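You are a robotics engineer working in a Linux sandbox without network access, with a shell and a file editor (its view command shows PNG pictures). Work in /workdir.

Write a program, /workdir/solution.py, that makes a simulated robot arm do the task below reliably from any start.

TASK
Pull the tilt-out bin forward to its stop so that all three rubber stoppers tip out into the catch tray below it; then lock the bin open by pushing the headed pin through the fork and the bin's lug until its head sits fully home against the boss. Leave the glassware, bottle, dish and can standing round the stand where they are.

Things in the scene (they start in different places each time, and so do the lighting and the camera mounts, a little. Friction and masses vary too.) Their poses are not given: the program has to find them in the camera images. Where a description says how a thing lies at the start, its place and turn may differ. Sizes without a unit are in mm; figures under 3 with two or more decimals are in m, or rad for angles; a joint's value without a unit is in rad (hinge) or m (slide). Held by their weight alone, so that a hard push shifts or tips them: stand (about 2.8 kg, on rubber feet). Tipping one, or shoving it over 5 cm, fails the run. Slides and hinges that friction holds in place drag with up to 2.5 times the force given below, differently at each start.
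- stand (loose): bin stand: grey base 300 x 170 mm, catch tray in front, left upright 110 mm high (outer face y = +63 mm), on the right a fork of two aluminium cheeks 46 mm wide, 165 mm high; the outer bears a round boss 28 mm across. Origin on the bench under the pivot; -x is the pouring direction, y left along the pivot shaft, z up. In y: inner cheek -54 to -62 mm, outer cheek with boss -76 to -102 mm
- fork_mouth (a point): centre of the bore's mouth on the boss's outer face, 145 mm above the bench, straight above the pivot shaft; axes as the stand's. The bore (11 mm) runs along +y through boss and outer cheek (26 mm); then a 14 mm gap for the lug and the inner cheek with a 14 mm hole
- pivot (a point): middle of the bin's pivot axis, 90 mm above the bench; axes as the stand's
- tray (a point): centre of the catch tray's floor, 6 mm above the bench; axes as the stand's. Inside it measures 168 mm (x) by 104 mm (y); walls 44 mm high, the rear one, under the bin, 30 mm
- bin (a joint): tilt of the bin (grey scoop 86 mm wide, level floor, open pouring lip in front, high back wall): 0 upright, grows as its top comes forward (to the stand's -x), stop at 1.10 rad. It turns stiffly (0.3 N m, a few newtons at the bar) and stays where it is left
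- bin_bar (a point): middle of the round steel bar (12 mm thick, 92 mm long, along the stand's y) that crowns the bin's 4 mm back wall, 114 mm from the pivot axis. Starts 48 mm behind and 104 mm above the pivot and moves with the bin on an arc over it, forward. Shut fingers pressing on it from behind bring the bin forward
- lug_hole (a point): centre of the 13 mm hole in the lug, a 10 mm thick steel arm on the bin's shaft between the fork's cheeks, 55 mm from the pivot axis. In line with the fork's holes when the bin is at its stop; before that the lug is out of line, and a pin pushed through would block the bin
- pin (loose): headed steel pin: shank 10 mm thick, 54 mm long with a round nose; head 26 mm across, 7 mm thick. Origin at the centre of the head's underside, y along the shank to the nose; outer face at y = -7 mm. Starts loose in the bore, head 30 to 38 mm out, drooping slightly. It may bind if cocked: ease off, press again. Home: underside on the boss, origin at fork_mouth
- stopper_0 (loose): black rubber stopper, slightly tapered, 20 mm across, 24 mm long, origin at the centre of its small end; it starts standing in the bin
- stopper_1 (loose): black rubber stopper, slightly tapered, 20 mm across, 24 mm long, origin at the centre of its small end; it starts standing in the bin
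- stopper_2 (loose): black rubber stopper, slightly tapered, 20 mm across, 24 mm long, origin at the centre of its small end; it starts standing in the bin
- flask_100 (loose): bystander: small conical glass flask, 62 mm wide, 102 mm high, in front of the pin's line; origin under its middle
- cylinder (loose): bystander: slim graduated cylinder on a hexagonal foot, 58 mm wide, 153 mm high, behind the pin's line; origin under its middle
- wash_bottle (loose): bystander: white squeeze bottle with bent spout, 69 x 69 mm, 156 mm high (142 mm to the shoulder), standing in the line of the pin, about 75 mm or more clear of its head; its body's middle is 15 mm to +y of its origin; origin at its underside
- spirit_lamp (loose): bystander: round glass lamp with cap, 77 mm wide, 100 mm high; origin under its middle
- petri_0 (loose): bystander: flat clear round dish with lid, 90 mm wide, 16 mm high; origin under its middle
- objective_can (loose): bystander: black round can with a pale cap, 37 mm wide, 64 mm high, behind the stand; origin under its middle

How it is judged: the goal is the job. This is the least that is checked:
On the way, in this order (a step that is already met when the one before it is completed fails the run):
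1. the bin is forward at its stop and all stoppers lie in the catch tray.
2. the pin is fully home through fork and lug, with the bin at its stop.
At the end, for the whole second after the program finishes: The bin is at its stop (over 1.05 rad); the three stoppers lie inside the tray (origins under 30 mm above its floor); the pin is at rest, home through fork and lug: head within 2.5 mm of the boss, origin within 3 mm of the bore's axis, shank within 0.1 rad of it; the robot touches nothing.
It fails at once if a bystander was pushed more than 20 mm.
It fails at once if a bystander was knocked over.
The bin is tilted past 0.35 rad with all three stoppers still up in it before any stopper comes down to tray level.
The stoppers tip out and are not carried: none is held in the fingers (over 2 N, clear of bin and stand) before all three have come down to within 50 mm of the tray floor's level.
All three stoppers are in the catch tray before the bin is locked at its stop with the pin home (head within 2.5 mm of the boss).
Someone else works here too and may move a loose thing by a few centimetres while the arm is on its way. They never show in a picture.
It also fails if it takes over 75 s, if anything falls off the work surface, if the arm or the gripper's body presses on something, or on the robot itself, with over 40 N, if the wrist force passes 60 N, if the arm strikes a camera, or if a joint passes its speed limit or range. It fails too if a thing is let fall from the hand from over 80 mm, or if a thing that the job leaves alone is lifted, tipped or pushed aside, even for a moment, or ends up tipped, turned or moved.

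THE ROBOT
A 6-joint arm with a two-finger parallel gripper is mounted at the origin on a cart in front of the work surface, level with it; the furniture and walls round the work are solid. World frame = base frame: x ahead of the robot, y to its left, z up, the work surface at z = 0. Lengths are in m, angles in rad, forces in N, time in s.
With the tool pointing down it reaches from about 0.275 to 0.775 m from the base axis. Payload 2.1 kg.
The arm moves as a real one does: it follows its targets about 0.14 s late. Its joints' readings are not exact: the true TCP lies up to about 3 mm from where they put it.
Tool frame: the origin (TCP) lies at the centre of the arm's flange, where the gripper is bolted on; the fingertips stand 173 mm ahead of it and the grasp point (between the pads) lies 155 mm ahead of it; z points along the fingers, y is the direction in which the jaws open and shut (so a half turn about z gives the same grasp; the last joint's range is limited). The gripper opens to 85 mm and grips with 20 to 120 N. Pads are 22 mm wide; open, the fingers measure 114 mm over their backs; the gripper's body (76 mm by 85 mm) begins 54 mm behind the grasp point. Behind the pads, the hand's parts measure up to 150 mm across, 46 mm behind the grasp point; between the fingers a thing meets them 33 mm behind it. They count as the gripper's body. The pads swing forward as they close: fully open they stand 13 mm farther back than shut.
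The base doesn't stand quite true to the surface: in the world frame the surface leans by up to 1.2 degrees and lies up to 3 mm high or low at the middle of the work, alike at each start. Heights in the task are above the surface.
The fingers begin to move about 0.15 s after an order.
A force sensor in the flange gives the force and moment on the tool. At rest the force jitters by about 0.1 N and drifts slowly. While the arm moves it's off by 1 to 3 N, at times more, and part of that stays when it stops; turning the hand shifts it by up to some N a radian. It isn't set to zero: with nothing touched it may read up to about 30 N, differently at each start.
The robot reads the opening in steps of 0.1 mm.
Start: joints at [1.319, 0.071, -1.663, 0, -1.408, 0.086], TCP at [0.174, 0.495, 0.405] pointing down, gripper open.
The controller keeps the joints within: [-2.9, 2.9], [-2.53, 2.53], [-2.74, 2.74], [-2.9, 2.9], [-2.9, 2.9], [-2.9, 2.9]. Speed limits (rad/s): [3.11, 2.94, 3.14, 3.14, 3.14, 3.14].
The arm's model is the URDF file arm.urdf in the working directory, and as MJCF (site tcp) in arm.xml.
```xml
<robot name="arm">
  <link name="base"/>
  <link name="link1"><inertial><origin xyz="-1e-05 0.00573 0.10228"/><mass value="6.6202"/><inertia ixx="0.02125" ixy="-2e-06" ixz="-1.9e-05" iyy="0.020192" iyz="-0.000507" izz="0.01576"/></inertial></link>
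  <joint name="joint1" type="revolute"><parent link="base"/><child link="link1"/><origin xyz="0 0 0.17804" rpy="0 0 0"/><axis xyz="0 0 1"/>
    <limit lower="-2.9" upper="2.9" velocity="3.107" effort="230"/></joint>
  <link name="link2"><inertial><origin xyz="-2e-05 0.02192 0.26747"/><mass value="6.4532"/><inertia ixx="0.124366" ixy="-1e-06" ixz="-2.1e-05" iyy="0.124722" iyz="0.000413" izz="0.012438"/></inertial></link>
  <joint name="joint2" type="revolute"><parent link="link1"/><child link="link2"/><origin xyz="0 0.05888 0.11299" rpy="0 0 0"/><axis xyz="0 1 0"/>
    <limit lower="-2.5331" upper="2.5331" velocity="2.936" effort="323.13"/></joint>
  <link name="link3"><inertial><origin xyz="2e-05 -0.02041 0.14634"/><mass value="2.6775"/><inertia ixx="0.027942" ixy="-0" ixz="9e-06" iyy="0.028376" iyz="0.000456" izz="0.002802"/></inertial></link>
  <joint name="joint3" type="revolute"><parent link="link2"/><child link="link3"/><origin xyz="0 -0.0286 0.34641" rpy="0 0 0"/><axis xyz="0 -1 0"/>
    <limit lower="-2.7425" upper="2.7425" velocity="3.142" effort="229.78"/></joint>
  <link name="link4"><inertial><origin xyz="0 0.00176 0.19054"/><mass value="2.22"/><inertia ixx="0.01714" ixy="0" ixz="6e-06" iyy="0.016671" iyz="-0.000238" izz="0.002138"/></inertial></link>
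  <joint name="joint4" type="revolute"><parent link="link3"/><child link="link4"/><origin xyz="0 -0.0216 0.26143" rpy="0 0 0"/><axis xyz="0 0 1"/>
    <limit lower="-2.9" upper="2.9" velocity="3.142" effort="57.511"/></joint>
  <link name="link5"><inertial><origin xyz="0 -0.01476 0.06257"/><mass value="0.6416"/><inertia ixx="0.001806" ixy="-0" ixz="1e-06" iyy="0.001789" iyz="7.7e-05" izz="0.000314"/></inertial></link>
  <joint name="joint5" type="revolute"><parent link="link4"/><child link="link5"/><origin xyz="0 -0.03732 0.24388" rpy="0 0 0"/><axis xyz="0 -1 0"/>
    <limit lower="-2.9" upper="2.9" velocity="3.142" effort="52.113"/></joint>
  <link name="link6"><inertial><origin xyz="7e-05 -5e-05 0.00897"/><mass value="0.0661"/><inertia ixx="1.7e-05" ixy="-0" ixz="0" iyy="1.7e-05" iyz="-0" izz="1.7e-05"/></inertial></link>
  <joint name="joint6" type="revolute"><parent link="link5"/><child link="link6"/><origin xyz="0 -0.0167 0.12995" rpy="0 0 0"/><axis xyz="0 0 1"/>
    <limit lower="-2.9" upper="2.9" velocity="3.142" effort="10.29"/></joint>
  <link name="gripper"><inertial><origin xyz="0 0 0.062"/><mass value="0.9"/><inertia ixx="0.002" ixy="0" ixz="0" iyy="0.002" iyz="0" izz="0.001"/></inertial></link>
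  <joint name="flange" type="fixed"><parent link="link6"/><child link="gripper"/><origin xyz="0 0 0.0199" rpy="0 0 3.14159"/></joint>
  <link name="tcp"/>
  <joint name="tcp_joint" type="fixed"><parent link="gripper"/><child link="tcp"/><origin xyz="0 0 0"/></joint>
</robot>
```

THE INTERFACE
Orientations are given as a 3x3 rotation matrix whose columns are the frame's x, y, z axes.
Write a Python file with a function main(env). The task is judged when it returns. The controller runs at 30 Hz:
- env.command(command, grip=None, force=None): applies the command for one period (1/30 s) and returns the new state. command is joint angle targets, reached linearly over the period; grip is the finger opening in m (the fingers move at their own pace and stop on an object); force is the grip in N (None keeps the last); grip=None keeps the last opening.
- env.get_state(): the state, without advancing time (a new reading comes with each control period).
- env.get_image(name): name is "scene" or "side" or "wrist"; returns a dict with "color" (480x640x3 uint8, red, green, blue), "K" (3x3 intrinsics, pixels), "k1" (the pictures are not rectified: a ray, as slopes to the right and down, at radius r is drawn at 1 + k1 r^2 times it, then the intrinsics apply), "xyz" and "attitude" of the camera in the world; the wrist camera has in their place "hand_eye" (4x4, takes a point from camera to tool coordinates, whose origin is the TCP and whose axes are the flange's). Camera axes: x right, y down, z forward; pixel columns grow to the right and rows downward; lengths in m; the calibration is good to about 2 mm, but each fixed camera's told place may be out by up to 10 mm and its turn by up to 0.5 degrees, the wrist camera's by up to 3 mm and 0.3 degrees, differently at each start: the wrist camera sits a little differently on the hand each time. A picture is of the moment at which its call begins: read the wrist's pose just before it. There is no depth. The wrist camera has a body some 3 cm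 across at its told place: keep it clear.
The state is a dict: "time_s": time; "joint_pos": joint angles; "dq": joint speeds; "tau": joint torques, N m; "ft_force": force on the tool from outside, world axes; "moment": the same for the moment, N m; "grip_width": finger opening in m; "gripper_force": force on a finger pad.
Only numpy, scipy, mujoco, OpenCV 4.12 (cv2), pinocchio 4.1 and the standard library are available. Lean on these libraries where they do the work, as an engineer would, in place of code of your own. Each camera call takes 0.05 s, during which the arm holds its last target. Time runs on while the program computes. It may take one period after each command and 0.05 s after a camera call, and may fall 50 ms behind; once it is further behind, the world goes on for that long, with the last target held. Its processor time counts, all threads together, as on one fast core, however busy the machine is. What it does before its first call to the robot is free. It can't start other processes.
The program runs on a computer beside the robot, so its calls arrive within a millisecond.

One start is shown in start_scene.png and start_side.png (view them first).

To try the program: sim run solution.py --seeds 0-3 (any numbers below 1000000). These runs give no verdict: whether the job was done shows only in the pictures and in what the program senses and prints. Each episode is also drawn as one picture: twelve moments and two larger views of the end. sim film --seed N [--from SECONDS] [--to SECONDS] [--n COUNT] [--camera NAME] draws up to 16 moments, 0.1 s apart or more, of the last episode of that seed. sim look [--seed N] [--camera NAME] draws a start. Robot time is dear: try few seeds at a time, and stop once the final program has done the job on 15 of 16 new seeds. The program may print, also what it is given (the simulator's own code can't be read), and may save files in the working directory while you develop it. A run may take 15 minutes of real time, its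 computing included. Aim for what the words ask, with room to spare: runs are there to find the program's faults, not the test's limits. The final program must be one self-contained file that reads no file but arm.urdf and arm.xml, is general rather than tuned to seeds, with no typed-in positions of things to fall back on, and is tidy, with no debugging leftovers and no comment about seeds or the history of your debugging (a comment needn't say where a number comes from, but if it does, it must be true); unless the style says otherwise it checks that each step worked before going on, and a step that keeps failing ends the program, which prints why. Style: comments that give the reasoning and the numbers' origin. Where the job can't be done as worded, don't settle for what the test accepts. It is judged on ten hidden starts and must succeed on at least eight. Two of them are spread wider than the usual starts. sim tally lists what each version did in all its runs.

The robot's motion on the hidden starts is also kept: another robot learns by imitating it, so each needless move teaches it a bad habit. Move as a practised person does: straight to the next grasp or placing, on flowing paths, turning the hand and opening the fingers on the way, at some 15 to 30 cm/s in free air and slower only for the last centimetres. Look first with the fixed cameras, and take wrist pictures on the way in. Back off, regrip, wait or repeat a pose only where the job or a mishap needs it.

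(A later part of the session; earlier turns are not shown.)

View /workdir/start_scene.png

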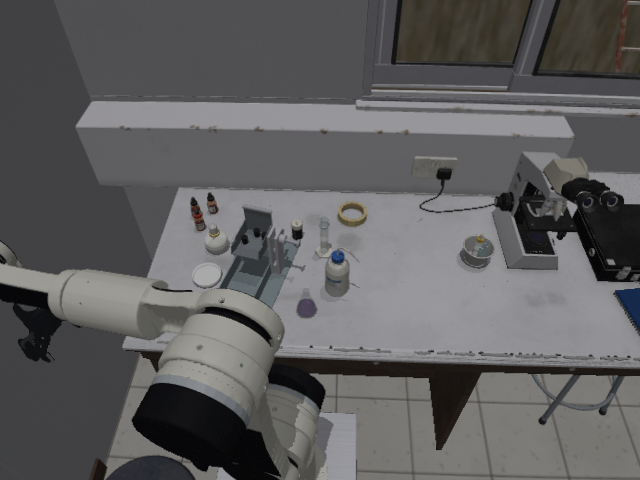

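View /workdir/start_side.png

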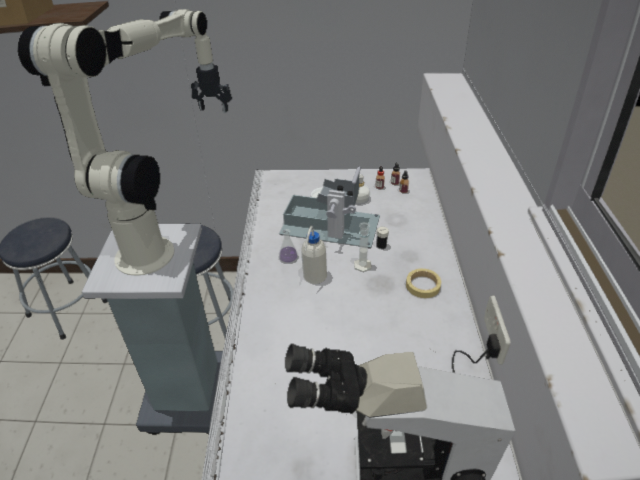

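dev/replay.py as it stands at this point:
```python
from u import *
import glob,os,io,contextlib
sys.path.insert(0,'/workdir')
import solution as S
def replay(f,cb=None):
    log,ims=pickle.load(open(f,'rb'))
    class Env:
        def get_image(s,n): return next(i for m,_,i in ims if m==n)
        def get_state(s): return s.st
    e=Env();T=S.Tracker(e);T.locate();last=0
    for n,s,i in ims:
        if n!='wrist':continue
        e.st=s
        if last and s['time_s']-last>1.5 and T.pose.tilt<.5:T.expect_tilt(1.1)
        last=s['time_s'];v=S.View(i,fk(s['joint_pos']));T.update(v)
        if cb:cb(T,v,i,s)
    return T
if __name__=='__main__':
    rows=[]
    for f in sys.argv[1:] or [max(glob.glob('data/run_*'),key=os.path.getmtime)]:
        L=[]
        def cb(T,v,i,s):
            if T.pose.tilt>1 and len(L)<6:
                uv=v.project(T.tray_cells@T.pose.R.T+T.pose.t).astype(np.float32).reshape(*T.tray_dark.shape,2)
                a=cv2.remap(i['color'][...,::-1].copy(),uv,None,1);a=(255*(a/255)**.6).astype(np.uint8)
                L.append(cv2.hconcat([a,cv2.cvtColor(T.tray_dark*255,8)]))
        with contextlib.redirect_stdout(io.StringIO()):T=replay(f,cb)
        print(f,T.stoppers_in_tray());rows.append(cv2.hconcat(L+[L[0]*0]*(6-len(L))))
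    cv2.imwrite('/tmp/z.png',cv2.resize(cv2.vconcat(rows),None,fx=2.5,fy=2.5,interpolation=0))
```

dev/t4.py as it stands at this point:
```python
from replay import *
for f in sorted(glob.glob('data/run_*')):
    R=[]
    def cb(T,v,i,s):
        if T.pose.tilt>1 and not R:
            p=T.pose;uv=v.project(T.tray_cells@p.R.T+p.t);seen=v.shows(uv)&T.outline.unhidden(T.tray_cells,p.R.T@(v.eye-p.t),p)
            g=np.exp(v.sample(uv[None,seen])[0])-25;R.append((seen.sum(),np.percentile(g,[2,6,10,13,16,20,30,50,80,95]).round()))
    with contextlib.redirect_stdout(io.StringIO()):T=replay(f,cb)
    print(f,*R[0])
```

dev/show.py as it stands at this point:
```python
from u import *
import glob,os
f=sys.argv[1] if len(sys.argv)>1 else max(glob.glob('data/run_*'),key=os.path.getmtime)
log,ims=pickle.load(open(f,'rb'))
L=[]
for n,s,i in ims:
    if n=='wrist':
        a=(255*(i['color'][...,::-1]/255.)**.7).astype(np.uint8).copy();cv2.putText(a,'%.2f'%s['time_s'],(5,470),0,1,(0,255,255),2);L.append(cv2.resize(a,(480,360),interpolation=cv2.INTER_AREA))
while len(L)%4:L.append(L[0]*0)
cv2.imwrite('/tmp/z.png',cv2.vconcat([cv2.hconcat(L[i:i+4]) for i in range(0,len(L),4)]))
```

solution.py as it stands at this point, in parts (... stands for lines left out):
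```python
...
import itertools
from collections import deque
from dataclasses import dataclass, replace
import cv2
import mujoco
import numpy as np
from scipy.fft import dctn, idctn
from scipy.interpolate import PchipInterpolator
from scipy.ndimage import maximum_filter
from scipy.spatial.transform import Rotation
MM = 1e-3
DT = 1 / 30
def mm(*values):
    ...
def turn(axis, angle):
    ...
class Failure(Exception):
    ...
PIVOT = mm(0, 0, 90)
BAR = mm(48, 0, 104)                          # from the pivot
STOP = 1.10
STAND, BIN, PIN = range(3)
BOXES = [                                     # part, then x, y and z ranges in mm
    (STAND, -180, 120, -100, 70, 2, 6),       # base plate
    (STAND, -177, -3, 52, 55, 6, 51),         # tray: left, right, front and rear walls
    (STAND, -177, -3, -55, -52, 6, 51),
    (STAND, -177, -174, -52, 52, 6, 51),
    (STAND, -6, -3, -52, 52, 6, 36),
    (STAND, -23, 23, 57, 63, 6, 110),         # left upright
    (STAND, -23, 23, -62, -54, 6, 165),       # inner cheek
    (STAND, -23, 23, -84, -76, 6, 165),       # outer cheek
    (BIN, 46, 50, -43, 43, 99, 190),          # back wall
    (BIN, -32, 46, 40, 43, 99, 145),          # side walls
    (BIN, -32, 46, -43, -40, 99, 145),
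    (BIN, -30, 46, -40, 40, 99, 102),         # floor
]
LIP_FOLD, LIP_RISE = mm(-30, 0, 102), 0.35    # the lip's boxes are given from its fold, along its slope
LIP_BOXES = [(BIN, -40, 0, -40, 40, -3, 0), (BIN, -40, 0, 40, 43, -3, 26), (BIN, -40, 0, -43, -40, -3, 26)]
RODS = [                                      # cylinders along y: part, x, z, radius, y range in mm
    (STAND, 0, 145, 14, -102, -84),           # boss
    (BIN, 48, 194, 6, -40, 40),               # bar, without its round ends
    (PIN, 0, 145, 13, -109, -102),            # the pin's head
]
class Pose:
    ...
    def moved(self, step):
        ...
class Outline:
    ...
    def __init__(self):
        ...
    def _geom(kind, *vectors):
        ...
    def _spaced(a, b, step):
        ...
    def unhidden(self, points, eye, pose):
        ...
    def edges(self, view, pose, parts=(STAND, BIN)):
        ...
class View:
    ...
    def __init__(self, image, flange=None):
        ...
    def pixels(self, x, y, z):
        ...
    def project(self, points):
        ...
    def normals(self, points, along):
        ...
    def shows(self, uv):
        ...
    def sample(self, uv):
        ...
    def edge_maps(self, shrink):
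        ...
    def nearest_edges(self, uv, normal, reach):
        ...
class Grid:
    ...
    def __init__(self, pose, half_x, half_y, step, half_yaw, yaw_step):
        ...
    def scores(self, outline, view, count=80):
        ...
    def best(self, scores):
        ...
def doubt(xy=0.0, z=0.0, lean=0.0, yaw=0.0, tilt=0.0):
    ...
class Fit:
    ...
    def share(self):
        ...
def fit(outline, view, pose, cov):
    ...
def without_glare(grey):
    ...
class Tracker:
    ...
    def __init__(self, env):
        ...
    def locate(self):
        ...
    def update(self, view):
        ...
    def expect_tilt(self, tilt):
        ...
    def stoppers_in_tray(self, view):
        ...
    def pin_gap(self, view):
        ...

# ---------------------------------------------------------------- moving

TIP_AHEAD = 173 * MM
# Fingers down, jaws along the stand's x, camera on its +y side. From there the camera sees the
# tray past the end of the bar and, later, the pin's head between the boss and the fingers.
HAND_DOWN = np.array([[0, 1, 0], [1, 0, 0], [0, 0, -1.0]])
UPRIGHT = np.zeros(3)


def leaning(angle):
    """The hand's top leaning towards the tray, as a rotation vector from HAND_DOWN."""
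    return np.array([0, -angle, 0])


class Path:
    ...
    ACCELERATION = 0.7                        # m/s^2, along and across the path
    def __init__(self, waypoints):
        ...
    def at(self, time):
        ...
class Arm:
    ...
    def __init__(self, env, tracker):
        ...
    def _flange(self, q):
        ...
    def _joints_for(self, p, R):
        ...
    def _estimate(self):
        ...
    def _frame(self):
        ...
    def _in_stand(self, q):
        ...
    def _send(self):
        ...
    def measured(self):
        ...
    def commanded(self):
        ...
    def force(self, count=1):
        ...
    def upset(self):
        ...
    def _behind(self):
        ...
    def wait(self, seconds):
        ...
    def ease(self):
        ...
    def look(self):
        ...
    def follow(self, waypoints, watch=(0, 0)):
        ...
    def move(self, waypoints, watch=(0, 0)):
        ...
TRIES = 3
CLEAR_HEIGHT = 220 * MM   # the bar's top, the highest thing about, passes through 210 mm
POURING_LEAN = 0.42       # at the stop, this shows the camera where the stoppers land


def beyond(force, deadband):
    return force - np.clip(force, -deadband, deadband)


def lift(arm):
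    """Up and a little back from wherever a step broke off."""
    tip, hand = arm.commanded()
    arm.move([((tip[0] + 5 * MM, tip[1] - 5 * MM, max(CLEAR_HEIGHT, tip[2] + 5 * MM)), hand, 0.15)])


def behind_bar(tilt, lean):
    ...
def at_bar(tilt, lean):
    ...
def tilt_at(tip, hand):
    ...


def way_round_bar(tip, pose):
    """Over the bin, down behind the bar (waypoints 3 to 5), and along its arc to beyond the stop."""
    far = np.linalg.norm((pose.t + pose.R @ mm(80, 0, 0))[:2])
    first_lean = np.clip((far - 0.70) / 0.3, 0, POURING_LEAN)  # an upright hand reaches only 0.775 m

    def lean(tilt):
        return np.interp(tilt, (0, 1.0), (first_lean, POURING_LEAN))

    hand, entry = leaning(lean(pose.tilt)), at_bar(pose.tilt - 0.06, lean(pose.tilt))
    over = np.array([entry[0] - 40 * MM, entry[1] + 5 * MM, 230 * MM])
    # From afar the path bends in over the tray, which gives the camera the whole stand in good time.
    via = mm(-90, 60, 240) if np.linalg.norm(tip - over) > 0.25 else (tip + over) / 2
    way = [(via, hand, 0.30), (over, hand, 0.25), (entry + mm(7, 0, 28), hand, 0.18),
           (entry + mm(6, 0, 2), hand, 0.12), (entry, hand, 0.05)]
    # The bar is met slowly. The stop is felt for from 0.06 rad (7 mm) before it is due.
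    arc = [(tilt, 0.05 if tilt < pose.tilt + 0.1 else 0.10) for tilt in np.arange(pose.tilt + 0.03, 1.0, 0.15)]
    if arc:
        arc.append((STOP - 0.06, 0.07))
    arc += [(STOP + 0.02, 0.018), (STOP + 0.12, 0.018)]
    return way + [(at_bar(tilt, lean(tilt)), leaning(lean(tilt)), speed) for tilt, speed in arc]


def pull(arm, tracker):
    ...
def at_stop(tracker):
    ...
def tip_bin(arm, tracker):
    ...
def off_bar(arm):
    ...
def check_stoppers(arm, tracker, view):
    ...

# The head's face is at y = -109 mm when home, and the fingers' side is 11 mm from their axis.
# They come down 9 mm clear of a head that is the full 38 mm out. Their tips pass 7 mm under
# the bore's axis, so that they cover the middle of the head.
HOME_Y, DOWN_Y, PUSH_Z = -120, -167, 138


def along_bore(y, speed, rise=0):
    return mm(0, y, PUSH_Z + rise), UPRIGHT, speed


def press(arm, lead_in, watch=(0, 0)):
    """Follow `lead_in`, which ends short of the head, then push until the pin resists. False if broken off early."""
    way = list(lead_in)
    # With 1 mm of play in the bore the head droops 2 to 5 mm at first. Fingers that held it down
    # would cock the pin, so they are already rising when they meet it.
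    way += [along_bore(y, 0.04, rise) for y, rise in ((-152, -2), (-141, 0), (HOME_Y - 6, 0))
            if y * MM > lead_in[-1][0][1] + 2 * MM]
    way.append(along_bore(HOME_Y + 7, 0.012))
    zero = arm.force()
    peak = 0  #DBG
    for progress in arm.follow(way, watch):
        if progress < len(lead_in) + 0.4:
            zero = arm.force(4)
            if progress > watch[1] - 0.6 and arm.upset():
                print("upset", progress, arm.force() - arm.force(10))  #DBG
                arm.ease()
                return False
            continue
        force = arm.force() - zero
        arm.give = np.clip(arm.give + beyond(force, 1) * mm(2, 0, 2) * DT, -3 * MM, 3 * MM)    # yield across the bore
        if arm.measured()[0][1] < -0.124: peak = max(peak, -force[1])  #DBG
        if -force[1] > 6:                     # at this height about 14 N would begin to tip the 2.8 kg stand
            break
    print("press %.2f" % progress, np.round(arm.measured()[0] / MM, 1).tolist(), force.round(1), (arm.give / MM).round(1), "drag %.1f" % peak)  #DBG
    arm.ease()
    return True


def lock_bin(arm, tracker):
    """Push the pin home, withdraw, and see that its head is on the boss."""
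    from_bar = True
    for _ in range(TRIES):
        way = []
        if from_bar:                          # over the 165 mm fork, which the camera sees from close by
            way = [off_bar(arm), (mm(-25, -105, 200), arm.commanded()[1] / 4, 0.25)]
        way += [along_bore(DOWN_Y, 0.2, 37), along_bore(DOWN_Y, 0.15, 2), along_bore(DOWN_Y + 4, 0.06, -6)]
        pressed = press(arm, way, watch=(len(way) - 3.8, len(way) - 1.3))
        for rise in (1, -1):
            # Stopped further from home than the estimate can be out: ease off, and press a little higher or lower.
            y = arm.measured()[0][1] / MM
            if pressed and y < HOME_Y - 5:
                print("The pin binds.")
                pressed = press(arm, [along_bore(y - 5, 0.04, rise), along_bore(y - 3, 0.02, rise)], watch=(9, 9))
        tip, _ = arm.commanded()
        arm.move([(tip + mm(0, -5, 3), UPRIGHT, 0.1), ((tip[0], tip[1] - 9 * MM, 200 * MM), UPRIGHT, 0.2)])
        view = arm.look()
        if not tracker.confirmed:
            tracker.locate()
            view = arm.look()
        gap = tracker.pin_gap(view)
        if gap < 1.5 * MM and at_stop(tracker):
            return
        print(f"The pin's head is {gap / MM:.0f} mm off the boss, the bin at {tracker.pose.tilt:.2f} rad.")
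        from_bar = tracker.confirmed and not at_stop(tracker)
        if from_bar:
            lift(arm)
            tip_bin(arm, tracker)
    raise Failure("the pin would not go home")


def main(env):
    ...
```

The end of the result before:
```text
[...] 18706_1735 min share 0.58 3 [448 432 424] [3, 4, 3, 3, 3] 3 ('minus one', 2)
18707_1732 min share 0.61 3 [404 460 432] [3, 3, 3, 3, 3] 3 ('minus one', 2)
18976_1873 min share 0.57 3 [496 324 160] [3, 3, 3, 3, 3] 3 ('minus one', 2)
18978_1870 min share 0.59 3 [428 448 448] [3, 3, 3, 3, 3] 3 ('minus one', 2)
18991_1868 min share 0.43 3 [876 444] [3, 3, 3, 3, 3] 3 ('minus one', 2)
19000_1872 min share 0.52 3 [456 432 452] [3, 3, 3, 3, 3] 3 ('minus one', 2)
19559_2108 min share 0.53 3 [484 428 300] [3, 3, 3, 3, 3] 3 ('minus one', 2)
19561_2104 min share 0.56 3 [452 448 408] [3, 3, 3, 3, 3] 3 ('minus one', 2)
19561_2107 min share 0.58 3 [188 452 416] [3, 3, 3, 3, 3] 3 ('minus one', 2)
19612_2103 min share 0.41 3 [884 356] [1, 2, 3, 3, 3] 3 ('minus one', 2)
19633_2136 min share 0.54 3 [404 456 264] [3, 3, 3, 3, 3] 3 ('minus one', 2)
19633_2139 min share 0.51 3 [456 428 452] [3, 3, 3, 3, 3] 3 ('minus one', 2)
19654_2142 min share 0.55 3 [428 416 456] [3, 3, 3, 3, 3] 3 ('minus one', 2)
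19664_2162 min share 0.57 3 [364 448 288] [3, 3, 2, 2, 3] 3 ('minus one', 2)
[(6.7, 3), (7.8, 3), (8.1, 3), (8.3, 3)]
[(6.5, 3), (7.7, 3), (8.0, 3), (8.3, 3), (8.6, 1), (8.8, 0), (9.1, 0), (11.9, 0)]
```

```bash
cd /workdir; python - <<'E'
s=open('solution.py').read()
s=s.replace('''def press(arm, lead_in, watch=(0, 0)):
    """Follow `lead_in`, which ends short of the head, then push until the pin resists. False if broken off early."""
''','''def press(arm, lead_in, watch=(0, 0), guard_from=np.inf):
    """Follow `lead_in`, which ends short of the head, then push until the pin resists.

    Returns False if the lead-in had to be broken off, which is checked once progress passes `guard_from`.
    """
''')
s=s.replace("progress > watch[1] - 0.6 and","progress > guard_from and")
s=s.replace(", watch=(9, 9))",")")
s=s.replace('''        way += [along_bore(DOWN_Y, 0.2, 37)''','''        above = len(way) + 1                  # progress at the top of the way down beside the head
        way += [along_bore(DOWN_Y, 0.2, 37)''')
s=s.replace("watch=(len(way) - 3.8, len(way) - 1.3))","watch=(above - 1.8, above + 0.7), guard_from=above + 0.1)")
open('solution.py','w').write(s)
E
cat > dev/t8.py <<'E'
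from replay import *
import itertools
bad=[];qs=[]
for x,y,yaw in itertools.product((.43,.5,.68,.75),(-.27,0,.33),(-.55,0,.55)):
    class Env:
        q=np.array([1.319,.071,-1.663,0,-1.408,.086]);t=0
        def get_state(s):return dict(joint_pos=s.q,ft_force=np.zeros(3),time_s=s.t)
        def command(s,q,**k):qs.append(np.r_[q,np.abs(q-s.q).max()*30]);s.q=q;s.t+=1/30;return s.get_state()
    e=Env();T=type('T',(),{})();T.pose=S.Pose(S.turn('z',yaw),np.array([x,y,0]));T.confirmed=True;A=S.Arm(e,T)
    try:
        A.move(S.way_round_bar(A.commanded()[0],T.pose))
        A.move([S.off_bar(A),(S.mm(-75,-12,212),S.leaning(.3),.2),(S.mm(-120,-12,215),S.leaning(.2),.2)])
        A.move([S.off_bar(A),(S.mm(-25,-105,200),A.commanded()[1]/4,.25),S.along_bore(-167,.2,37),S.along_bore(-167,.2,0),S.along_bore(-113,.2,0),S.along_bore(-125,.2,62)])
    except S.Failure as f:print(x,y,yaw,round(e.t,1),e.q.round(2))
print(np.min(qs,0),np.max(qs,0))
L=[]
for f in sorted(glob.glob('data/run_*'))[-16:]:
    log,ims=pickle.load(open(f,'rb'));a,b=[i['color'][140:340,230:450].mean(2) for n,s,i in ims if n=='side'][::len([1 for n,s,i in ims if n=='side'])-1]
    L.append(cv2.resize(np.dstack([a,b,b]).astype(np.uint8),None,fx=2.1,fy=2.1))
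cv2.imwrite('/tmp/z.png',cv2.vconcat([cv2.hconcat(L[i:i+4]) for i in range(0,16,4)]))
E
python dev/t8.py
```

View /tmp/z.png

```text
0.43 -0.27 0.55 5.6 [-0.67 -0.03 -1.82  0.29 -1.25 -2.86]
0.5 -0.27 0.55 5.8 [-0.65  0.1  -1.71  0.36 -1.22 -2.88]
0.68 -0.27 0.55 9.4 [-0.44  1.14 -0.25  0.03 -1.72 -2.56]
0.75 -0.27 0 9.2 [-0.44  1.12 -0.29  0.02 -1.69 -2.  ]
0.75 -0.27 0.55 9.3 [-0.43  1.08 -0.32  0.09 -1.68 -2.54]
0.75 0 0.55 8.8 [-0.1   1.16 -0.24  0.01 -1.72 -2.22]
0.75 0.33 0.55 8.1 [ 0.32  1.16 -0.22  0.01 -1.72 -1.8 ]
[-0.7927 -1.0818 -2.5448 -0.4503 -1.7855 -2.8779  0.0001] [ 1.3189  1.1647 -0.2248  0.4056 -0.8086  0.2283  2.    ]
```

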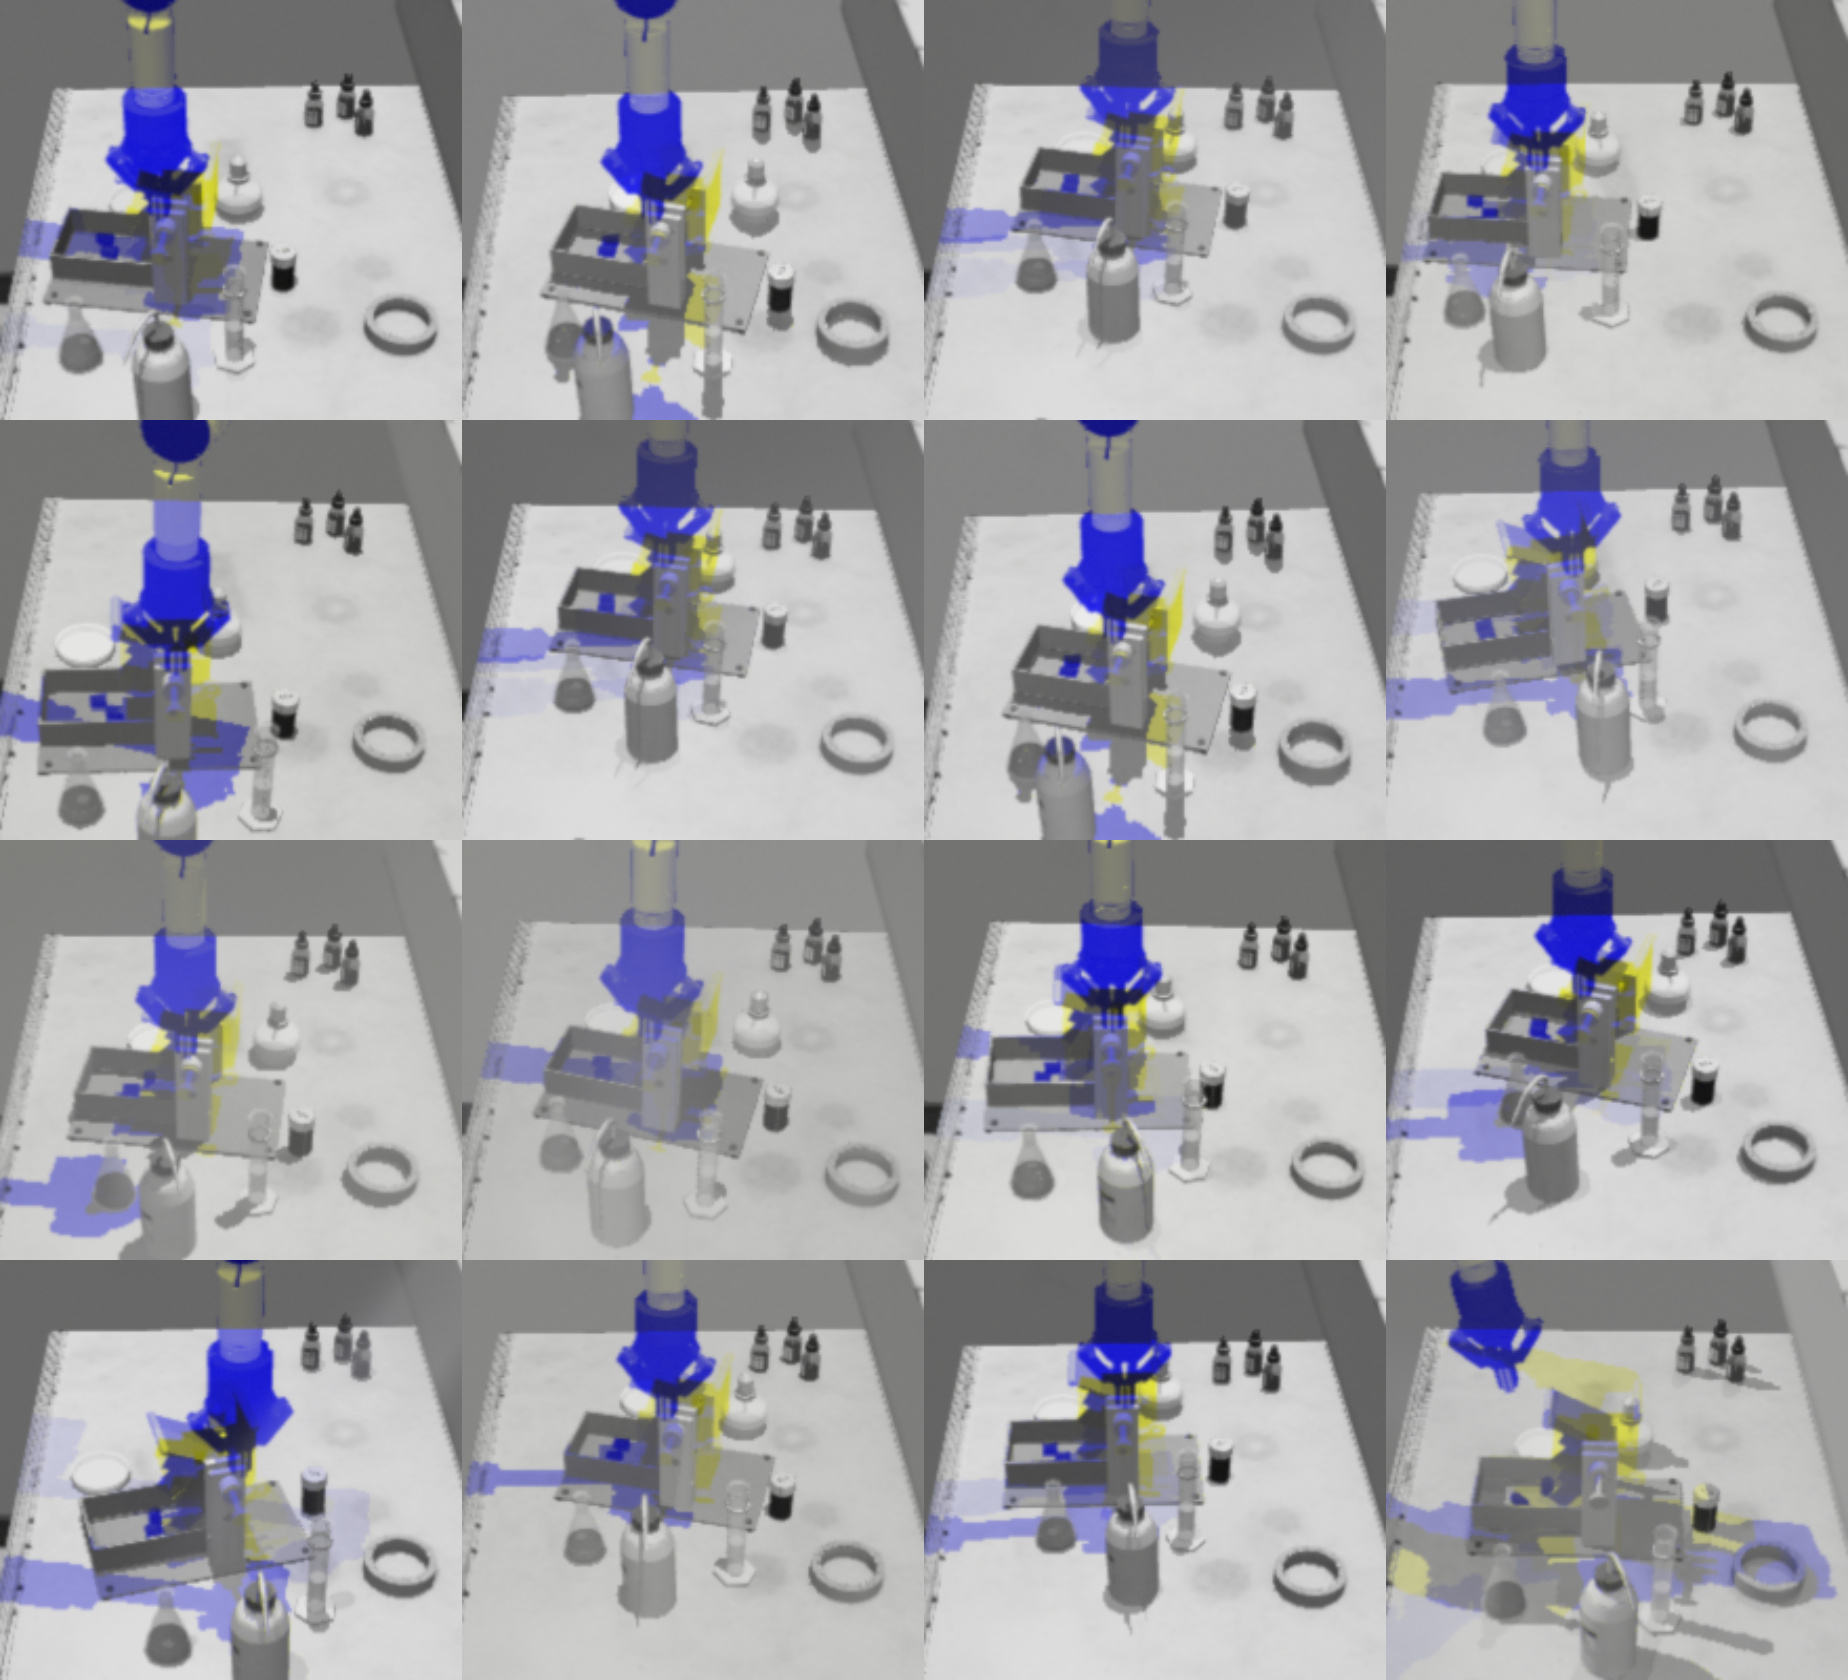

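```bash
cd /workdir; python - <<'E'
s=open('solution.py').read()
s=s.replace('''def lift(arm):''','''def lean_to_reach(pose, point):
    """An upright hand reaches only 0.775 m. Leaning it brings the wrist, 0.32 m from the tips, back to 0.73 m."""
    return np.clip((np.linalg.norm((pose.t + pose.R @ point)[:2]) - 0.73) / 0.32, 0, POURING_LEAN)


def lift(arm):''')
a=s.index("    far = np.linalg.norm((pose.t"); b=s.index("\n    def lean(tilt)")
s=s[:a]+"    first_lean = lean_to_reach(pose, mm(80, 0, 0))\n"+s[b:]
s=s.replace("UPRIGHT = np.zeros(3)\n","")
s=s.replace('''def along_bore(y, speed, rise=0):
    return mm(0, y, PUSH_Z + rise), UPRIGHT, speed''','''def along_bore(hand, y, speed, rise=0):
    return mm(0, y, PUSH_Z + rise), hand, speed''')
a=s.index("def press("); h,t=s[:a],s[a:]
t=t.replace("along_bore(","along_bore(hand, ").replace("UPRIGHT","hand")
t=t.replace("    way = list(lead_in)\n","    way, (last, hand, _) = list(lead_in), lead_in[-1]\n").replace("lead_in[-1][0][1]","last[1]")
t=t.replace("        way = []\n","        way, hand = [], leaning(lean_to_reach(tracker.pose, mm(0, DOWN_Y, 0)))\n")
t=t.replace("arm.commanded()[1] / 4, 0.25","(arm.commanded()[1] + 3 * hand) / 4, 0.25")
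t=t.replace("along_bore(hand, DOWN_Y, 0.15, 2), along_bore","along_bore(hand, DOWN_Y, 0.15, 2),\n                along_bore")
s=h+t
open('dev/dbg.py','w').write(s)
open('solution.py','w').write(''.join(l for l in s.splitlines(True) if '#DBG' not in l))
E
grep -n DBG dev/dbg.py | cut -c1-90; awk 'length>120{print FILENAME": "FNR}' solution.py; sed -n '/^def without_glare/,$p' solution.py
```

```text
331:        print("locate", scores.max().round(2), [f.t.round(3) for f in poses])  #DBG
340:        a0 = best.share  #DBG
351:        print("  fit %.2f %.2f %d" % (a0, best.share, best.shown), ((best.pose.t + bes
373:        print("areas", stats[1:, cv2.CC_STAT_AREA] * 4)  #DBG
387:        print("gap", gaps[np.argmax(scores)] / MM, np.round(max(scores), 2), np.round(
618:    peak = 0; tr = []  #DBG
631:        peak = max(peak, np.linalg.norm(force)); tr.append("%.2f:%.0f/%.0f" % (tilt, p
637:    print("pull", felt, "%.2f tilt %.3f drag %.1f peak %.1f out %.1f" % (progress, til
702:    peak = 0  #DBG
707:                print("upset", progress, arm.force() - arm.force(10))  #DBG
713:        if arm.measured()[0][1] < -0.124: peak = max(peak, -force[1])  #DBG
716:    print("press %.2f" % progress, np.round(arm.measured()[0] / MM, 1).tolist(), force
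solution.py: 426
def without_glare(grey):
    """Rebuild a picture from its steps of over 4 grey levels alone (Retinex): glare is smooth, things are not."""
    divergence, eigenvalues = 0, 0
    for axis, size in enumerate(grey.shape):
        steps = np.diff(grey, axis=axis)
        divergence += np.diff(steps * (np.abs(steps) > 4), axis=axis, prepend=0, append=0)
        eigenvalues = eigenvalues + np.expand_dims(2 * np.cos(np.pi * np.arange(size) / size) - 2, 1 - axis)
    eigenvalues[0, 0] = np.inf
    return idctn(dctn(divergence) / eigenvalues)


class Tracker:
    """Keeps the estimate of the stand and reads the state of the job from wrist pictures."""

    def __init__(self, env):
        self.env, self.outline = env, Outline()
        self.pose, self.cov = Pose(np.eye(3), np.zeros(3)), None
        self.confirmed = False                # the last wrist picture agreed with the estimate

    def locate(self):
        """Search the bench within the arm's reach in both fixed cameras."""
        views = [View(self.env.get_image(name)) for name in ("scene", "side")]
        middle = replace(self.pose, R=np.eye(3), t=np.array([0.58, 0.03, 0]))
        bench = Grid(middle, 0.2, 0.35, 10 * MM, 0.63, 0.09)
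        # The told camera poses put the two views up to 3 cm apart, so their peaks are widened to meet.
        scores = sum(maximum_filter(bench.scores(self.outline, view), (1, 3, 3)) for view in views)
        near = Grid(bench.best(scores), 24 * MM, 24 * MM, 3 * MM, 0.08, 0.04)
        poses = [near.best(near.scores(self.outline, view)) for view in views]
        self.pose = replace(self.pose, R=Rotation.from_matrix([pose.R for pose in poses]).mean().as_matrix(),
                            t=np.mean([pose.t for pose in poses], axis=0))
        self.cov, self.confirmed = doubt(15 * MM, 6 * MM, 0.012, 0.04, 0.01), False

    def update(self, view):
        """Refit to a wrist picture. The stand may have been moved, so the best pose round about competes."""
        cov = self.cov + doubt(1.5 * MM, 1 * MM, 0.002, 0.004, 0.003)      # the arm's error changes as it moves
        best = fit(self.outline, view, self.pose, cov)
        near = Grid(self.pose, 64 * MM, 64 * MM, 4 * MM, 0.24, 0.04)
        guess = near.best(near.scores(self.outline, view))
        # A true fit matches 0.5 to 0.7 of the samples, or down to 0.35 in a picture blurred by motion.
        # A false one matches about 0.2, or up to 0.35 if it was picked by the search.
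        needed = 0.3
        if np.linalg.norm(guess.t - best.pose.t) > 5 * MM or best.share < 0.5:
            other = fit(self.outline, view, guess, cov + doubt(10 * MM, yaw=0.04))
            if other.matched > 1.15 * best.matched:
                best, needed = other, 0.38
        self.confirmed = best.share > needed
        if self.confirmed:
            self.pose, self.cov = best.pose, best.cov

    def expect_tilt(self, tilt):
        self.pose, self.cov = replace(self.pose, tilt=tilt), self.cov + doubt(tilt=0.05)

    def stoppers_in_tray(self, view):
        """Count by the black area in a plan of the tray, in 2 mm cells, at the height of a lying stopper's axis."""
        pose, plan = self.pose, np.mgrid[-173:-6:2, -51:52:2, 16:17][..., 0] * MM
        cells = plan.reshape(3, -1).T
        uv = view.project(cells @ pose.R.T + pose.t)
        seen = view.shows(uv) & self.outline.unhidden(cells, pose.R.T @ (view.eye - pose.t), pose)
        if seen.sum() < 1000:
            return 0
        grey = without_glare(np.exp(view.sample(uv.reshape(*plan.shape[1:], 2))))
        seen = seen.reshape(grey.shape)
        # Shadows rule out a fixed threshold. The stoppers are the darkest things in the tray and
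        # cover some 330 cells, so the 40th darkest cell is rubber and the 480th is shaded floor.
        rubber, floor = np.sort(grey[seen])[[40, 480]]
        black = (seen & (grey < floor - max(0.35 * (floor - rubber), 8))).astype(np.uint8)
        _, _, stats, _ = cv2.connectedComponentsWithStats(cv2.morphologyEx(black, cv2.MORPH_OPEN, np.ones((5, 5))))
        # One covers about 440 mm^2 (110 cells); a smaller patch is one that is partly hidden.
        return sum(max(1, int(area / 110 + 0.5)) for area in stats[1:, cv2.CC_STAT_AREA])

    def pin_gap(self, view):
        """Slide the head's outline along the bore's axis and return the gap at which it fits best."""
        gaps = np.arange(-1, 40, 0.5) * MM
        points, along, _ = self.outline.edges(view, replace(self.pose, gap=10 * MM), (PIN,))
        scores = []
        for gap in gaps:
            shifted = points - (gap - 10 * MM) * self.pose.R[:, 1]
            uv, (normal, _) = view.project(shifted), view.normals(shifted, along)
            slope = np.abs(np.diff(view.sample(np.array([uv - normal, uv + normal])), axis=0)[0]) / 2
            scores.append(np.mean(slope / (slope + 0.02) * view.shows(uv)))
        self.pose = replace(self.pose, gap=gaps[np.argmax(scores)])
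        return self.pose.gap


# ---------------------------------------------------------------- moving

TIP_AHEAD = 173 * MM
# Fingers down, jaws along the stand's x, camera on its +y side. From there the camera sees the
# tray past the end of the bar and, later, the pin's head between the boss and the fingers.
HAND_DOWN = np.array([[0, 1, 0], [1, 0, 0], [0, 0, -1.0]])


def leaning(angle):
    """The hand's top leaning towards the tray, as a rotation vector from HAND_DOWN."""
    return np.array([0, -angle, 0])


class Path:
    """A smooth, timed curve through waypoints (fingertip, hand's turn, top speed on the leg that ends there)."""

    ACCELERATION = 0.7                        # m/s^2, along and across the path

    def __init__(self, waypoints):
        poses = np.array([np.r_[tip, hand] for tip, hand, _ in waypoints])
        speeds = np.array([speed for _, _, speed in waypoints])
        metric = np.array([1, 1, 1, 0.15, 0.15, 0.15])         # a radian of turn counts as 15 cm
        self.knots = np.r_[0, np.cumsum(np.linalg.norm(np.diff(poses, axis=0) * metric, axis=1) + 1e-6)]
        self.curve = PchipInterpolator(self.knots, poses)      # never overshoots a waypoint
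        self.s = np.linspace(0, self.knots[-1], int(self.knots[-1] / (0.5 * MM)) + 3)
        d1, d2 = self.curve(self.s, 1) * metric, self.curve(self.s, 2) * metric
        stretch = np.maximum(np.linalg.norm(d1, axis=1), 1e-3)
        bend = np.linalg.norm(np.cross(d1[:, :3], d2[:, :3]), axis=1) / stretch ** 3
        ds = (stretch[1:] + stretch[:-1]) / 2 * self.s[1]
        leg_speed = speeds[np.searchsorted(self.knots, self.s).clip(1, len(speeds) - 1)]
        v2 = np.minimum(leg_speed ** 2, self.ACCELERATION / (bend + 1e-6))
        v2[[0, -1]] = 0
        # The square of the speed may change by at most 2 a ds, both forwards and backwards.
        room = 2 * self.ACCELERATION * np.r_[0, np.cumsum(ds)]
        v2 = np.minimum(np.minimum.accumulate(v2 - room) + room, np.minimum.accumulate((v2 + room)[::-1])[::-1] - room)
        v = np.sqrt(np.maximum(v2, 0))
        self.times = np.r_[0, np.cumsum(2 * ds / (v[1:] + v[:-1]))]

    def at(self, time):
        """Fingertip, hand's turn and progress (2.5 is half-way from the second waypoint after the start to the third)."""
        s = np.interp(time, self.times, self.s)
        pose = self.curve(s)
        return pose[:3], pose[3:], np.interp(s, self.knots, np.arange(len(self.knots)))


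class Arm:
    """Moves the fingertips along paths given in the stand's frame."""

    def __init__(self, env, tracker):
        self.env, self.tracker = env, tracker
        self.model = mujoco.MjModel.from_xml_path("arm.xml")
        self.data = mujoco.MjData(self.model)
        self.state = env.get_state()
        self.target = np.array(self.state["joint_pos"])
        self.forces = deque([self.state["ft_force"]], maxlen=10)
        self.frames = None                    # the stand's pose after one and two stages of smoothing
        self.give = np.zeros(3)               # added to the path, for yielding to a force
        self.last_picture = -np.inf

    def _flange(self, q):
        self.data.qpos[:] = q
        mujoco.mj_kinematics(self.model, self.data)
        return self.data.site_xpos[0].copy(), self.data.site_xmat[0].reshape(3, 3).copy()

    def _joints_for(self, p, R):
        q, J = self.target.copy(), np.zeros((6, 6))
        for _ in range(4):
            at, attitude = self._flange(q)
            error = np.r_[p - at, Rotation.from_matrix(R @ attitude.T).as_rotvec()]
            mujoco.mj_comPos(self.model, self.data)
            mujoco.mj_jacSite(self.model, self.data, J[:3], J[3:], 0)
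            q += np.linalg.solve(J.T @ J + 1e-5 * np.eye(6), J.T @ error)
        if np.linalg.norm(error) > 2 * MM or np.any(np.abs(q) > self.model.jnt_range[:, 1] - 0.02):
            raise Failure("the stand is out of the arm's reach")
        step = q - self.target
        return self.target + step / max(1, np.abs(step).max() / (2.0 * DT))    # 2 rad/s; the lowest limit is 2.94

    def _estimate(self):
        return np.r_[self.tracker.pose.t, Rotation.from_matrix(self.tracker.pose.R).as_rotvec()]

    def _frame(self):
        return Rotation.from_rotvec(self.frames[1, 3:]).as_matrix(), self.frames[1, :3]

    def _in_stand(self, q):
        (p, attitude), pose = self._flange(q), self.tracker.pose
        return (pose.R.T @ (p + TIP_AHEAD * attitude[:, 2] - pose.t),
                Rotation.from_matrix(pose.R.T @ attitude @ HAND_DOWN.T).as_rotvec())

    def _send(self):
        self.state = self.env.command(self.target, grip=0.0, force=60)
        self.forces.append(self.state["ft_force"])

    def measured(self):
        """Fingertip and hand's turn in the stand's frame, by the joints' readings."""
        return self._in_stand(self.state["joint_pos"])

    def commanded(self):
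        return self._in_stand(self.target)

    def force(self, count=1):
        """Mean of the last readings, in the stand's axes, with the sensor's offset still in it."""
        return self.tracker.pose.R.T @ np.mean(list(self.forces)[-count:], axis=0)

    def upset(self):
        """Reason to break off near the stand: it is lost from sight, it has jumped, or the hand has bumped."""
        return (not self.tracker.confirmed or self._behind() > 12 * MM
                or np.linalg.norm(self.force() - self.force(10)) > 8)          # moving alone gives up to 3 or 4 N

    def _behind(self):
        """How far the path's frame still is from the newest estimate of the stand."""
        return np.linalg.norm((self._estimate() - self.frames[1])[:3])

    def wait(self, seconds):
        for _ in range(round(seconds / DT)):
            self._send()

    def ease(self):
        """Stop pressing. The target runs 0.14 s ahead of the arm, so it is brought back to where the arm is."""
        self.target = np.array(self.state["joint_pos"])
        self._send()

    def look(self):
        self.state = self.env.get_state()
        self.last_picture = self.state["time_s"]
        view = View(self.env.get_image("wrist"), self._flange(self.state["joint_pos"]))
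        self.tracker.update(view)
        return view

    def follow(self, waypoints, watch=(0, 0)):
        """Run through the waypoints, yielding the progress each period; take pictures while it is within `watch`."""
        path = Path([(*self.commanded(), 0), *waypoints])
        self.frames, self.give = np.array([self._estimate()] * 2), np.zeros(3)
        time = 0.0
        while time < path.times[-1]:
            # A new estimate is blended in over some 0.3 s; after a big jump the path waits for that.
            self.frames[0] += 0.3 * (self._estimate() - self.frames[0])
            self.frames[1] += 0.3 * (self.frames[0] - self.frames[1])
            time += DT / (1 + (self._behind() / (25 * MM)) ** 4)
            due = watch[0] < path.at(time)[2] < watch[1] and self.state["time_s"] > self.last_picture + 0.24
            # A picture holds the target for 50 ms; leading by half of that keeps the arm's speed even.
            tip, hand, progress = path.at(time + 0.025 * due)
            R, t = self._frame()
            attitude = R @ Rotation.from_rotvec(hand).as_matrix() @ HAND_DOWN
            self.target = self._joints_for(t + R @ (tip + self.give) - TIP_AHEAD * attitude[:, 2], attitude)
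            self._send()
            if due:
                self.look()
                time += 0.05
            yield progress

    def move(self, waypoints, watch=(0, 0)):
        for _ in self.follow(waypoints, watch):
            pass


# ---------------------------------------------------------------- the job

TRIES = 3
CLEAR_HEIGHT = 220 * MM   # the bar's top, the highest thing about, passes through 210 mm
POURING_LEAN = 0.42       # at the stop, this shows the camera where the stoppers land


def beyond(force, deadband):
    return force - np.clip(force, -deadband, deadband)


def lean_to_reach(pose, point):
    """An upright hand reaches only 0.775 m. Leaning it brings the wrist, 0.32 m from the tips, back to 0.73 m."""
    return np.clip((np.linalg.norm((pose.t + pose.R @ point)[:2]) - 0.73) / 0.32, 0, POURING_LEAN)


def lift(arm):
    """Up and a little back from wherever a step broke off."""
    tip, hand = arm.commanded()
    arm.move([((tip[0] + 5 * MM, tip[1] - 5 * MM, max(CLEAR_HEIGHT, tip[2] + 5 * MM)), hand, 0.15)])


def behind_bar(tilt, lean):
    """The fingertips from the bar's centre while a finger's back bears on the bar.

    That is 6 mm of bar and 16 mm of finger (found by touch) behind it, and 10 mm to the right,
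    which shows the camera more of the stand. The tips start 12 mm under the centre and rise as
    the bar rolls on the finger: rubber sliding towards the pivot would all but lock the hinge.
    """
    return turn("y", -lean) @ mm(22, -10, np.interp(tilt, (0, STOP), (-12, -6)))


def at_bar(tilt, lean):
    return PIVOT + turn("y", -tilt) @ BAR + behind_bar(tilt, lean)


def tilt_at(tip, hand):
    """The bin's tilt if its bar is against the fingers."""
    tilt = 0.0
    for _ in range(2):
        bar = tip - behind_bar(tilt, -hand[1]) - PIVOT
        tilt = np.arctan2(BAR[0], BAR[2]) - np.arctan2(bar[0], bar[2])
    return tilt


def way_round_bar(tip, pose):
    """Over the bin, down behind the bar (waypoints 3 to 5), and along its arc to beyond the stop."""
    first_lean = lean_to_reach(pose, mm(80, 0, 0))

    def lean(tilt):
        return np.interp(tilt, (0, 1.0), (first_lean, POURING_LEAN))

    hand, entry = leaning(lean(pose.tilt)), at_bar(pose.tilt - 0.06, lean(pose.tilt))
    over = np.array([entry[0] - 40 * MM, entry[1] + 5 * MM, 230 * MM])
    # From afar the path bends in over the tray, which gives the camera the whole stand in good time.
    via = mm(-90, 60, 240) if np.linalg.norm(tip - over) > 0.25 else (tip + over) / 2
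    way = [(via, hand, 0.30), (over, hand, 0.25), (entry + mm(7, 0, 28), hand, 0.18),
           (entry + mm(6, 0, 2), hand, 0.12), (entry, hand, 0.05)]
    # The bar is met slowly. The stop is felt for from 0.06 rad (7 mm) before it is due.
    arc = [(tilt, 0.05 if tilt < pose.tilt + 0.1 else 0.10) for tilt in np.arange(pose.tilt + 0.03, 1.0, 0.15)]
    if arc:
        arc.append((STOP - 0.06, 0.07))
    arc += [(STOP + 0.02, 0.018), (STOP + 0.12, 0.018)]
    return way + [(at_bar(tilt, lean(tilt)), leaning(lean(tilt)), speed) for tilt, speed in arc]


def pull(arm, tracker):
    """Bring the bar forward until the stop is felt. Returns whether it was, and a picture taken there."""
    start = tilt = tracker.pose.tilt
    drag = deque([6.0] * 8, maxlen=8)         # N along the arc; until measured, about the most the hinge can drag
    zero, outward, felt = arm.force(), 0.0, False
    for progress in arm.follow(way_round_bar(arm.commanded()[0], tracker.pose), watch=(0.8, 3.5)):
        if progress < 4.5:
            zero = arm.force(5)               # the sensor's offset shifts as the hand turns, so it is taken late
            if progress > 3 and arm.upset():
                break
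            continue
        force, tilt = arm.force() - zero, max(start, tilt_at(*arm.measured()))
        radial = turn("y", -tilt) @ BAR / np.linalg.norm(BAR)
        push = force @ (radial[2], 0, -radial[0])
        # Yield along the radius at 2 mm/s per N, so that an error in the arc does not become rubbing.
        outward = np.clip(outward + beyond(force @ radial, 2) * 2 * MM * DT, -2 * MM, 4 * MM)
        arm.give = outward * radial
        felt = tilt > STOP - 0.06 and push > np.median(drag) + 6
        if felt or np.linalg.norm(force) > 22:
            break
        if start + 0.1 < tilt < STOP - 0.06:
            drag.append(push)
    arm.ease()
    tracker.expect_tilt(min(tilt, STOP))
    return felt, arm.look()


def at_stop(tracker):
    """Within 0.025 rad, the 1.5 mm by which the lug's hole clears the pin at 55 mm from the pivot."""
    return tracker.confirmed and tracker.pose.tilt > STOP - 0.025


def tip_bin(arm, tracker):
    """Leaves the fingers at the bar with the bin at its stop, and returns a picture taken there."""
    for _ in range(TRIES):
        felt, view = pull(arm, tracker)
        if felt and at_stop(tracker):
            return view
        print("The bin is not yet at its stop.")
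        lift(arm)
        if not tracker.confirmed:
            tracker.locate()
    raise Failure("the bin would not come to its stop")


def off_bar(arm):
    """A waypoint off the tilted back wall along its normal, so as not to drag the bin back."""
    tip, hand = arm.commanded()
    return tip + mm(6, -6, 13), hand, 0.15


def check_stoppers(arm, tracker, view):
    if tracker.stoppers_in_tray(view) >= 3:
        return
    # One may still have been falling, or lie outside that picture; from in front all the tray shows.
    arm.move([off_bar(arm), (mm(-75, -12, 212), leaning(0.3), 0.2), (mm(-120, -12, 215), leaning(0.2), 0.2)])
    for _ in range(TRIES):
        arm.wait(0.2)
        count = tracker.stoppers_in_tray(arm.look())
        if count >= 3:
            return
    raise Failure(f"only {count} of the three stoppers can be seen in the tray, so the bin is left unlocked")


# The head's face is at y = -109 mm when home, and the fingers' side is 11 mm from their axis.
# They come down 9 mm clear of a head that is the full 38 mm out. Their tips pass 7 mm under
# the bore's axis, so that they cover the middle of the head.
HOME_Y, DOWN_Y, PUSH_Z = -120, -167, 138


def along_bore(hand, y, speed, rise=0):
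    return mm(0, y, PUSH_Z + rise), hand, speed


def press(arm, lead_in, watch=(0, 0), guard_from=np.inf):
    """Follow `lead_in`, which ends short of the head, then push until the pin resists.

    Returns False if the lead-in had to be broken off, which is checked once progress passes `guard_from`.
    """
    way, (last, hand, _) = list(lead_in), lead_in[-1]
    # With 1 mm of play in the bore the head droops 2 to 5 mm at first. Fingers that held it down
    # would cock the pin, so they are already rising when they meet it.
    way += [along_bore(hand, y, 0.04, rise) for y, rise in ((-152, -2), (-141, 0), (HOME_Y - 6, 0))
            if y * MM > last[1] + 2 * MM]
    way.append(along_bore(hand, HOME_Y + 7, 0.012))
    zero = arm.force()
    for progress in arm.follow(way, watch):
        if progress < len(lead_in) + 0.4:
            zero = arm.force(4)
            if progress > guard_from and arm.upset():
                arm.ease()
                return False
            continue
        force = arm.force() - zero
        arm.give = np.clip(arm.give + beyond(force, 1) * mm(2, 0, 2) * DT, -3 * MM, 3 * MM)    # yield across the bore
        if -force[1] > 6:                     # at this height about 14 N would begin to tip the 2.8 kg stand
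            break
    arm.ease()
    return True


def lock_bin(arm, tracker):
    """Push the pin home, withdraw, and see that its head is on the boss."""
    from_bar = True
    for _ in range(TRIES):
        way, hand = [], leaning(lean_to_reach(tracker.pose, mm(0, DOWN_Y, 0)))
        if from_bar:                          # over the 165 mm fork, which the camera sees from close by
            way = [off_bar(arm), (mm(-25, -105, 200), (arm.commanded()[1] + 3 * hand) / 4, 0.25)]
        above = len(way) + 1                  # progress at the top of the way down beside the head
        way += [along_bore(hand, DOWN_Y, 0.2, 37), along_bore(hand, DOWN_Y, 0.15, 2),
                along_bore(hand, DOWN_Y + 4, 0.06, -6)]
        pressed = press(arm, way, watch=(above - 1.8, above + 0.7), guard_from=above + 0.1)
        for rise in (1, -1):
            # Stopped further from home than the estimate can be out: ease off, and press a little higher or lower.
            y = arm.measured()[0][1] / MM
            if pressed and y < HOME_Y - 5:
                print("The pin binds.")
                pressed = press(arm, [along_bore(hand, y - 5, 0.04, rise), along_bore(hand, y - 3, 0.02, rise)])
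        tip, _ = arm.commanded()
        arm.move([(tip + mm(0, -5, 3), hand, 0.1), ((tip[0], tip[1] - 9 * MM, 200 * MM), hand, 0.2)])
        view = arm.look()
        if not tracker.confirmed:
            tracker.locate()
            view = arm.look()
        gap = tracker.pin_gap(view)
        if gap < 1.5 * MM and at_stop(tracker):
            return
        print(f"The pin's head is {gap / MM:.0f} mm off the boss, the bin at {tracker.pose.tilt:.2f} rad.")
        from_bar = tracker.confirmed and not at_stop(tracker)
        if from_bar:
            lift(arm)
            tip_bin(arm, tracker)
    raise Failure("the pin would not go home")


def main(env):
    cv2.setNumThreads(1)                      # all threads' time counts, so more of them gain nothing
    tracker = Tracker(env)
    arm = Arm(env, tracker)
    try:
        tracker.locate()
        view = tip_bin(arm, tracker)
        check_stoppers(arm, tracker, view)
        lock_bin(arm, tracker)
    except Failure as failure:
        print(f"Stopped: {failure}.")
    else:
        print(f"Done: three stoppers in the tray, the bin at {tracker.pose.tilt:.2f} rad, the pin home.")
```

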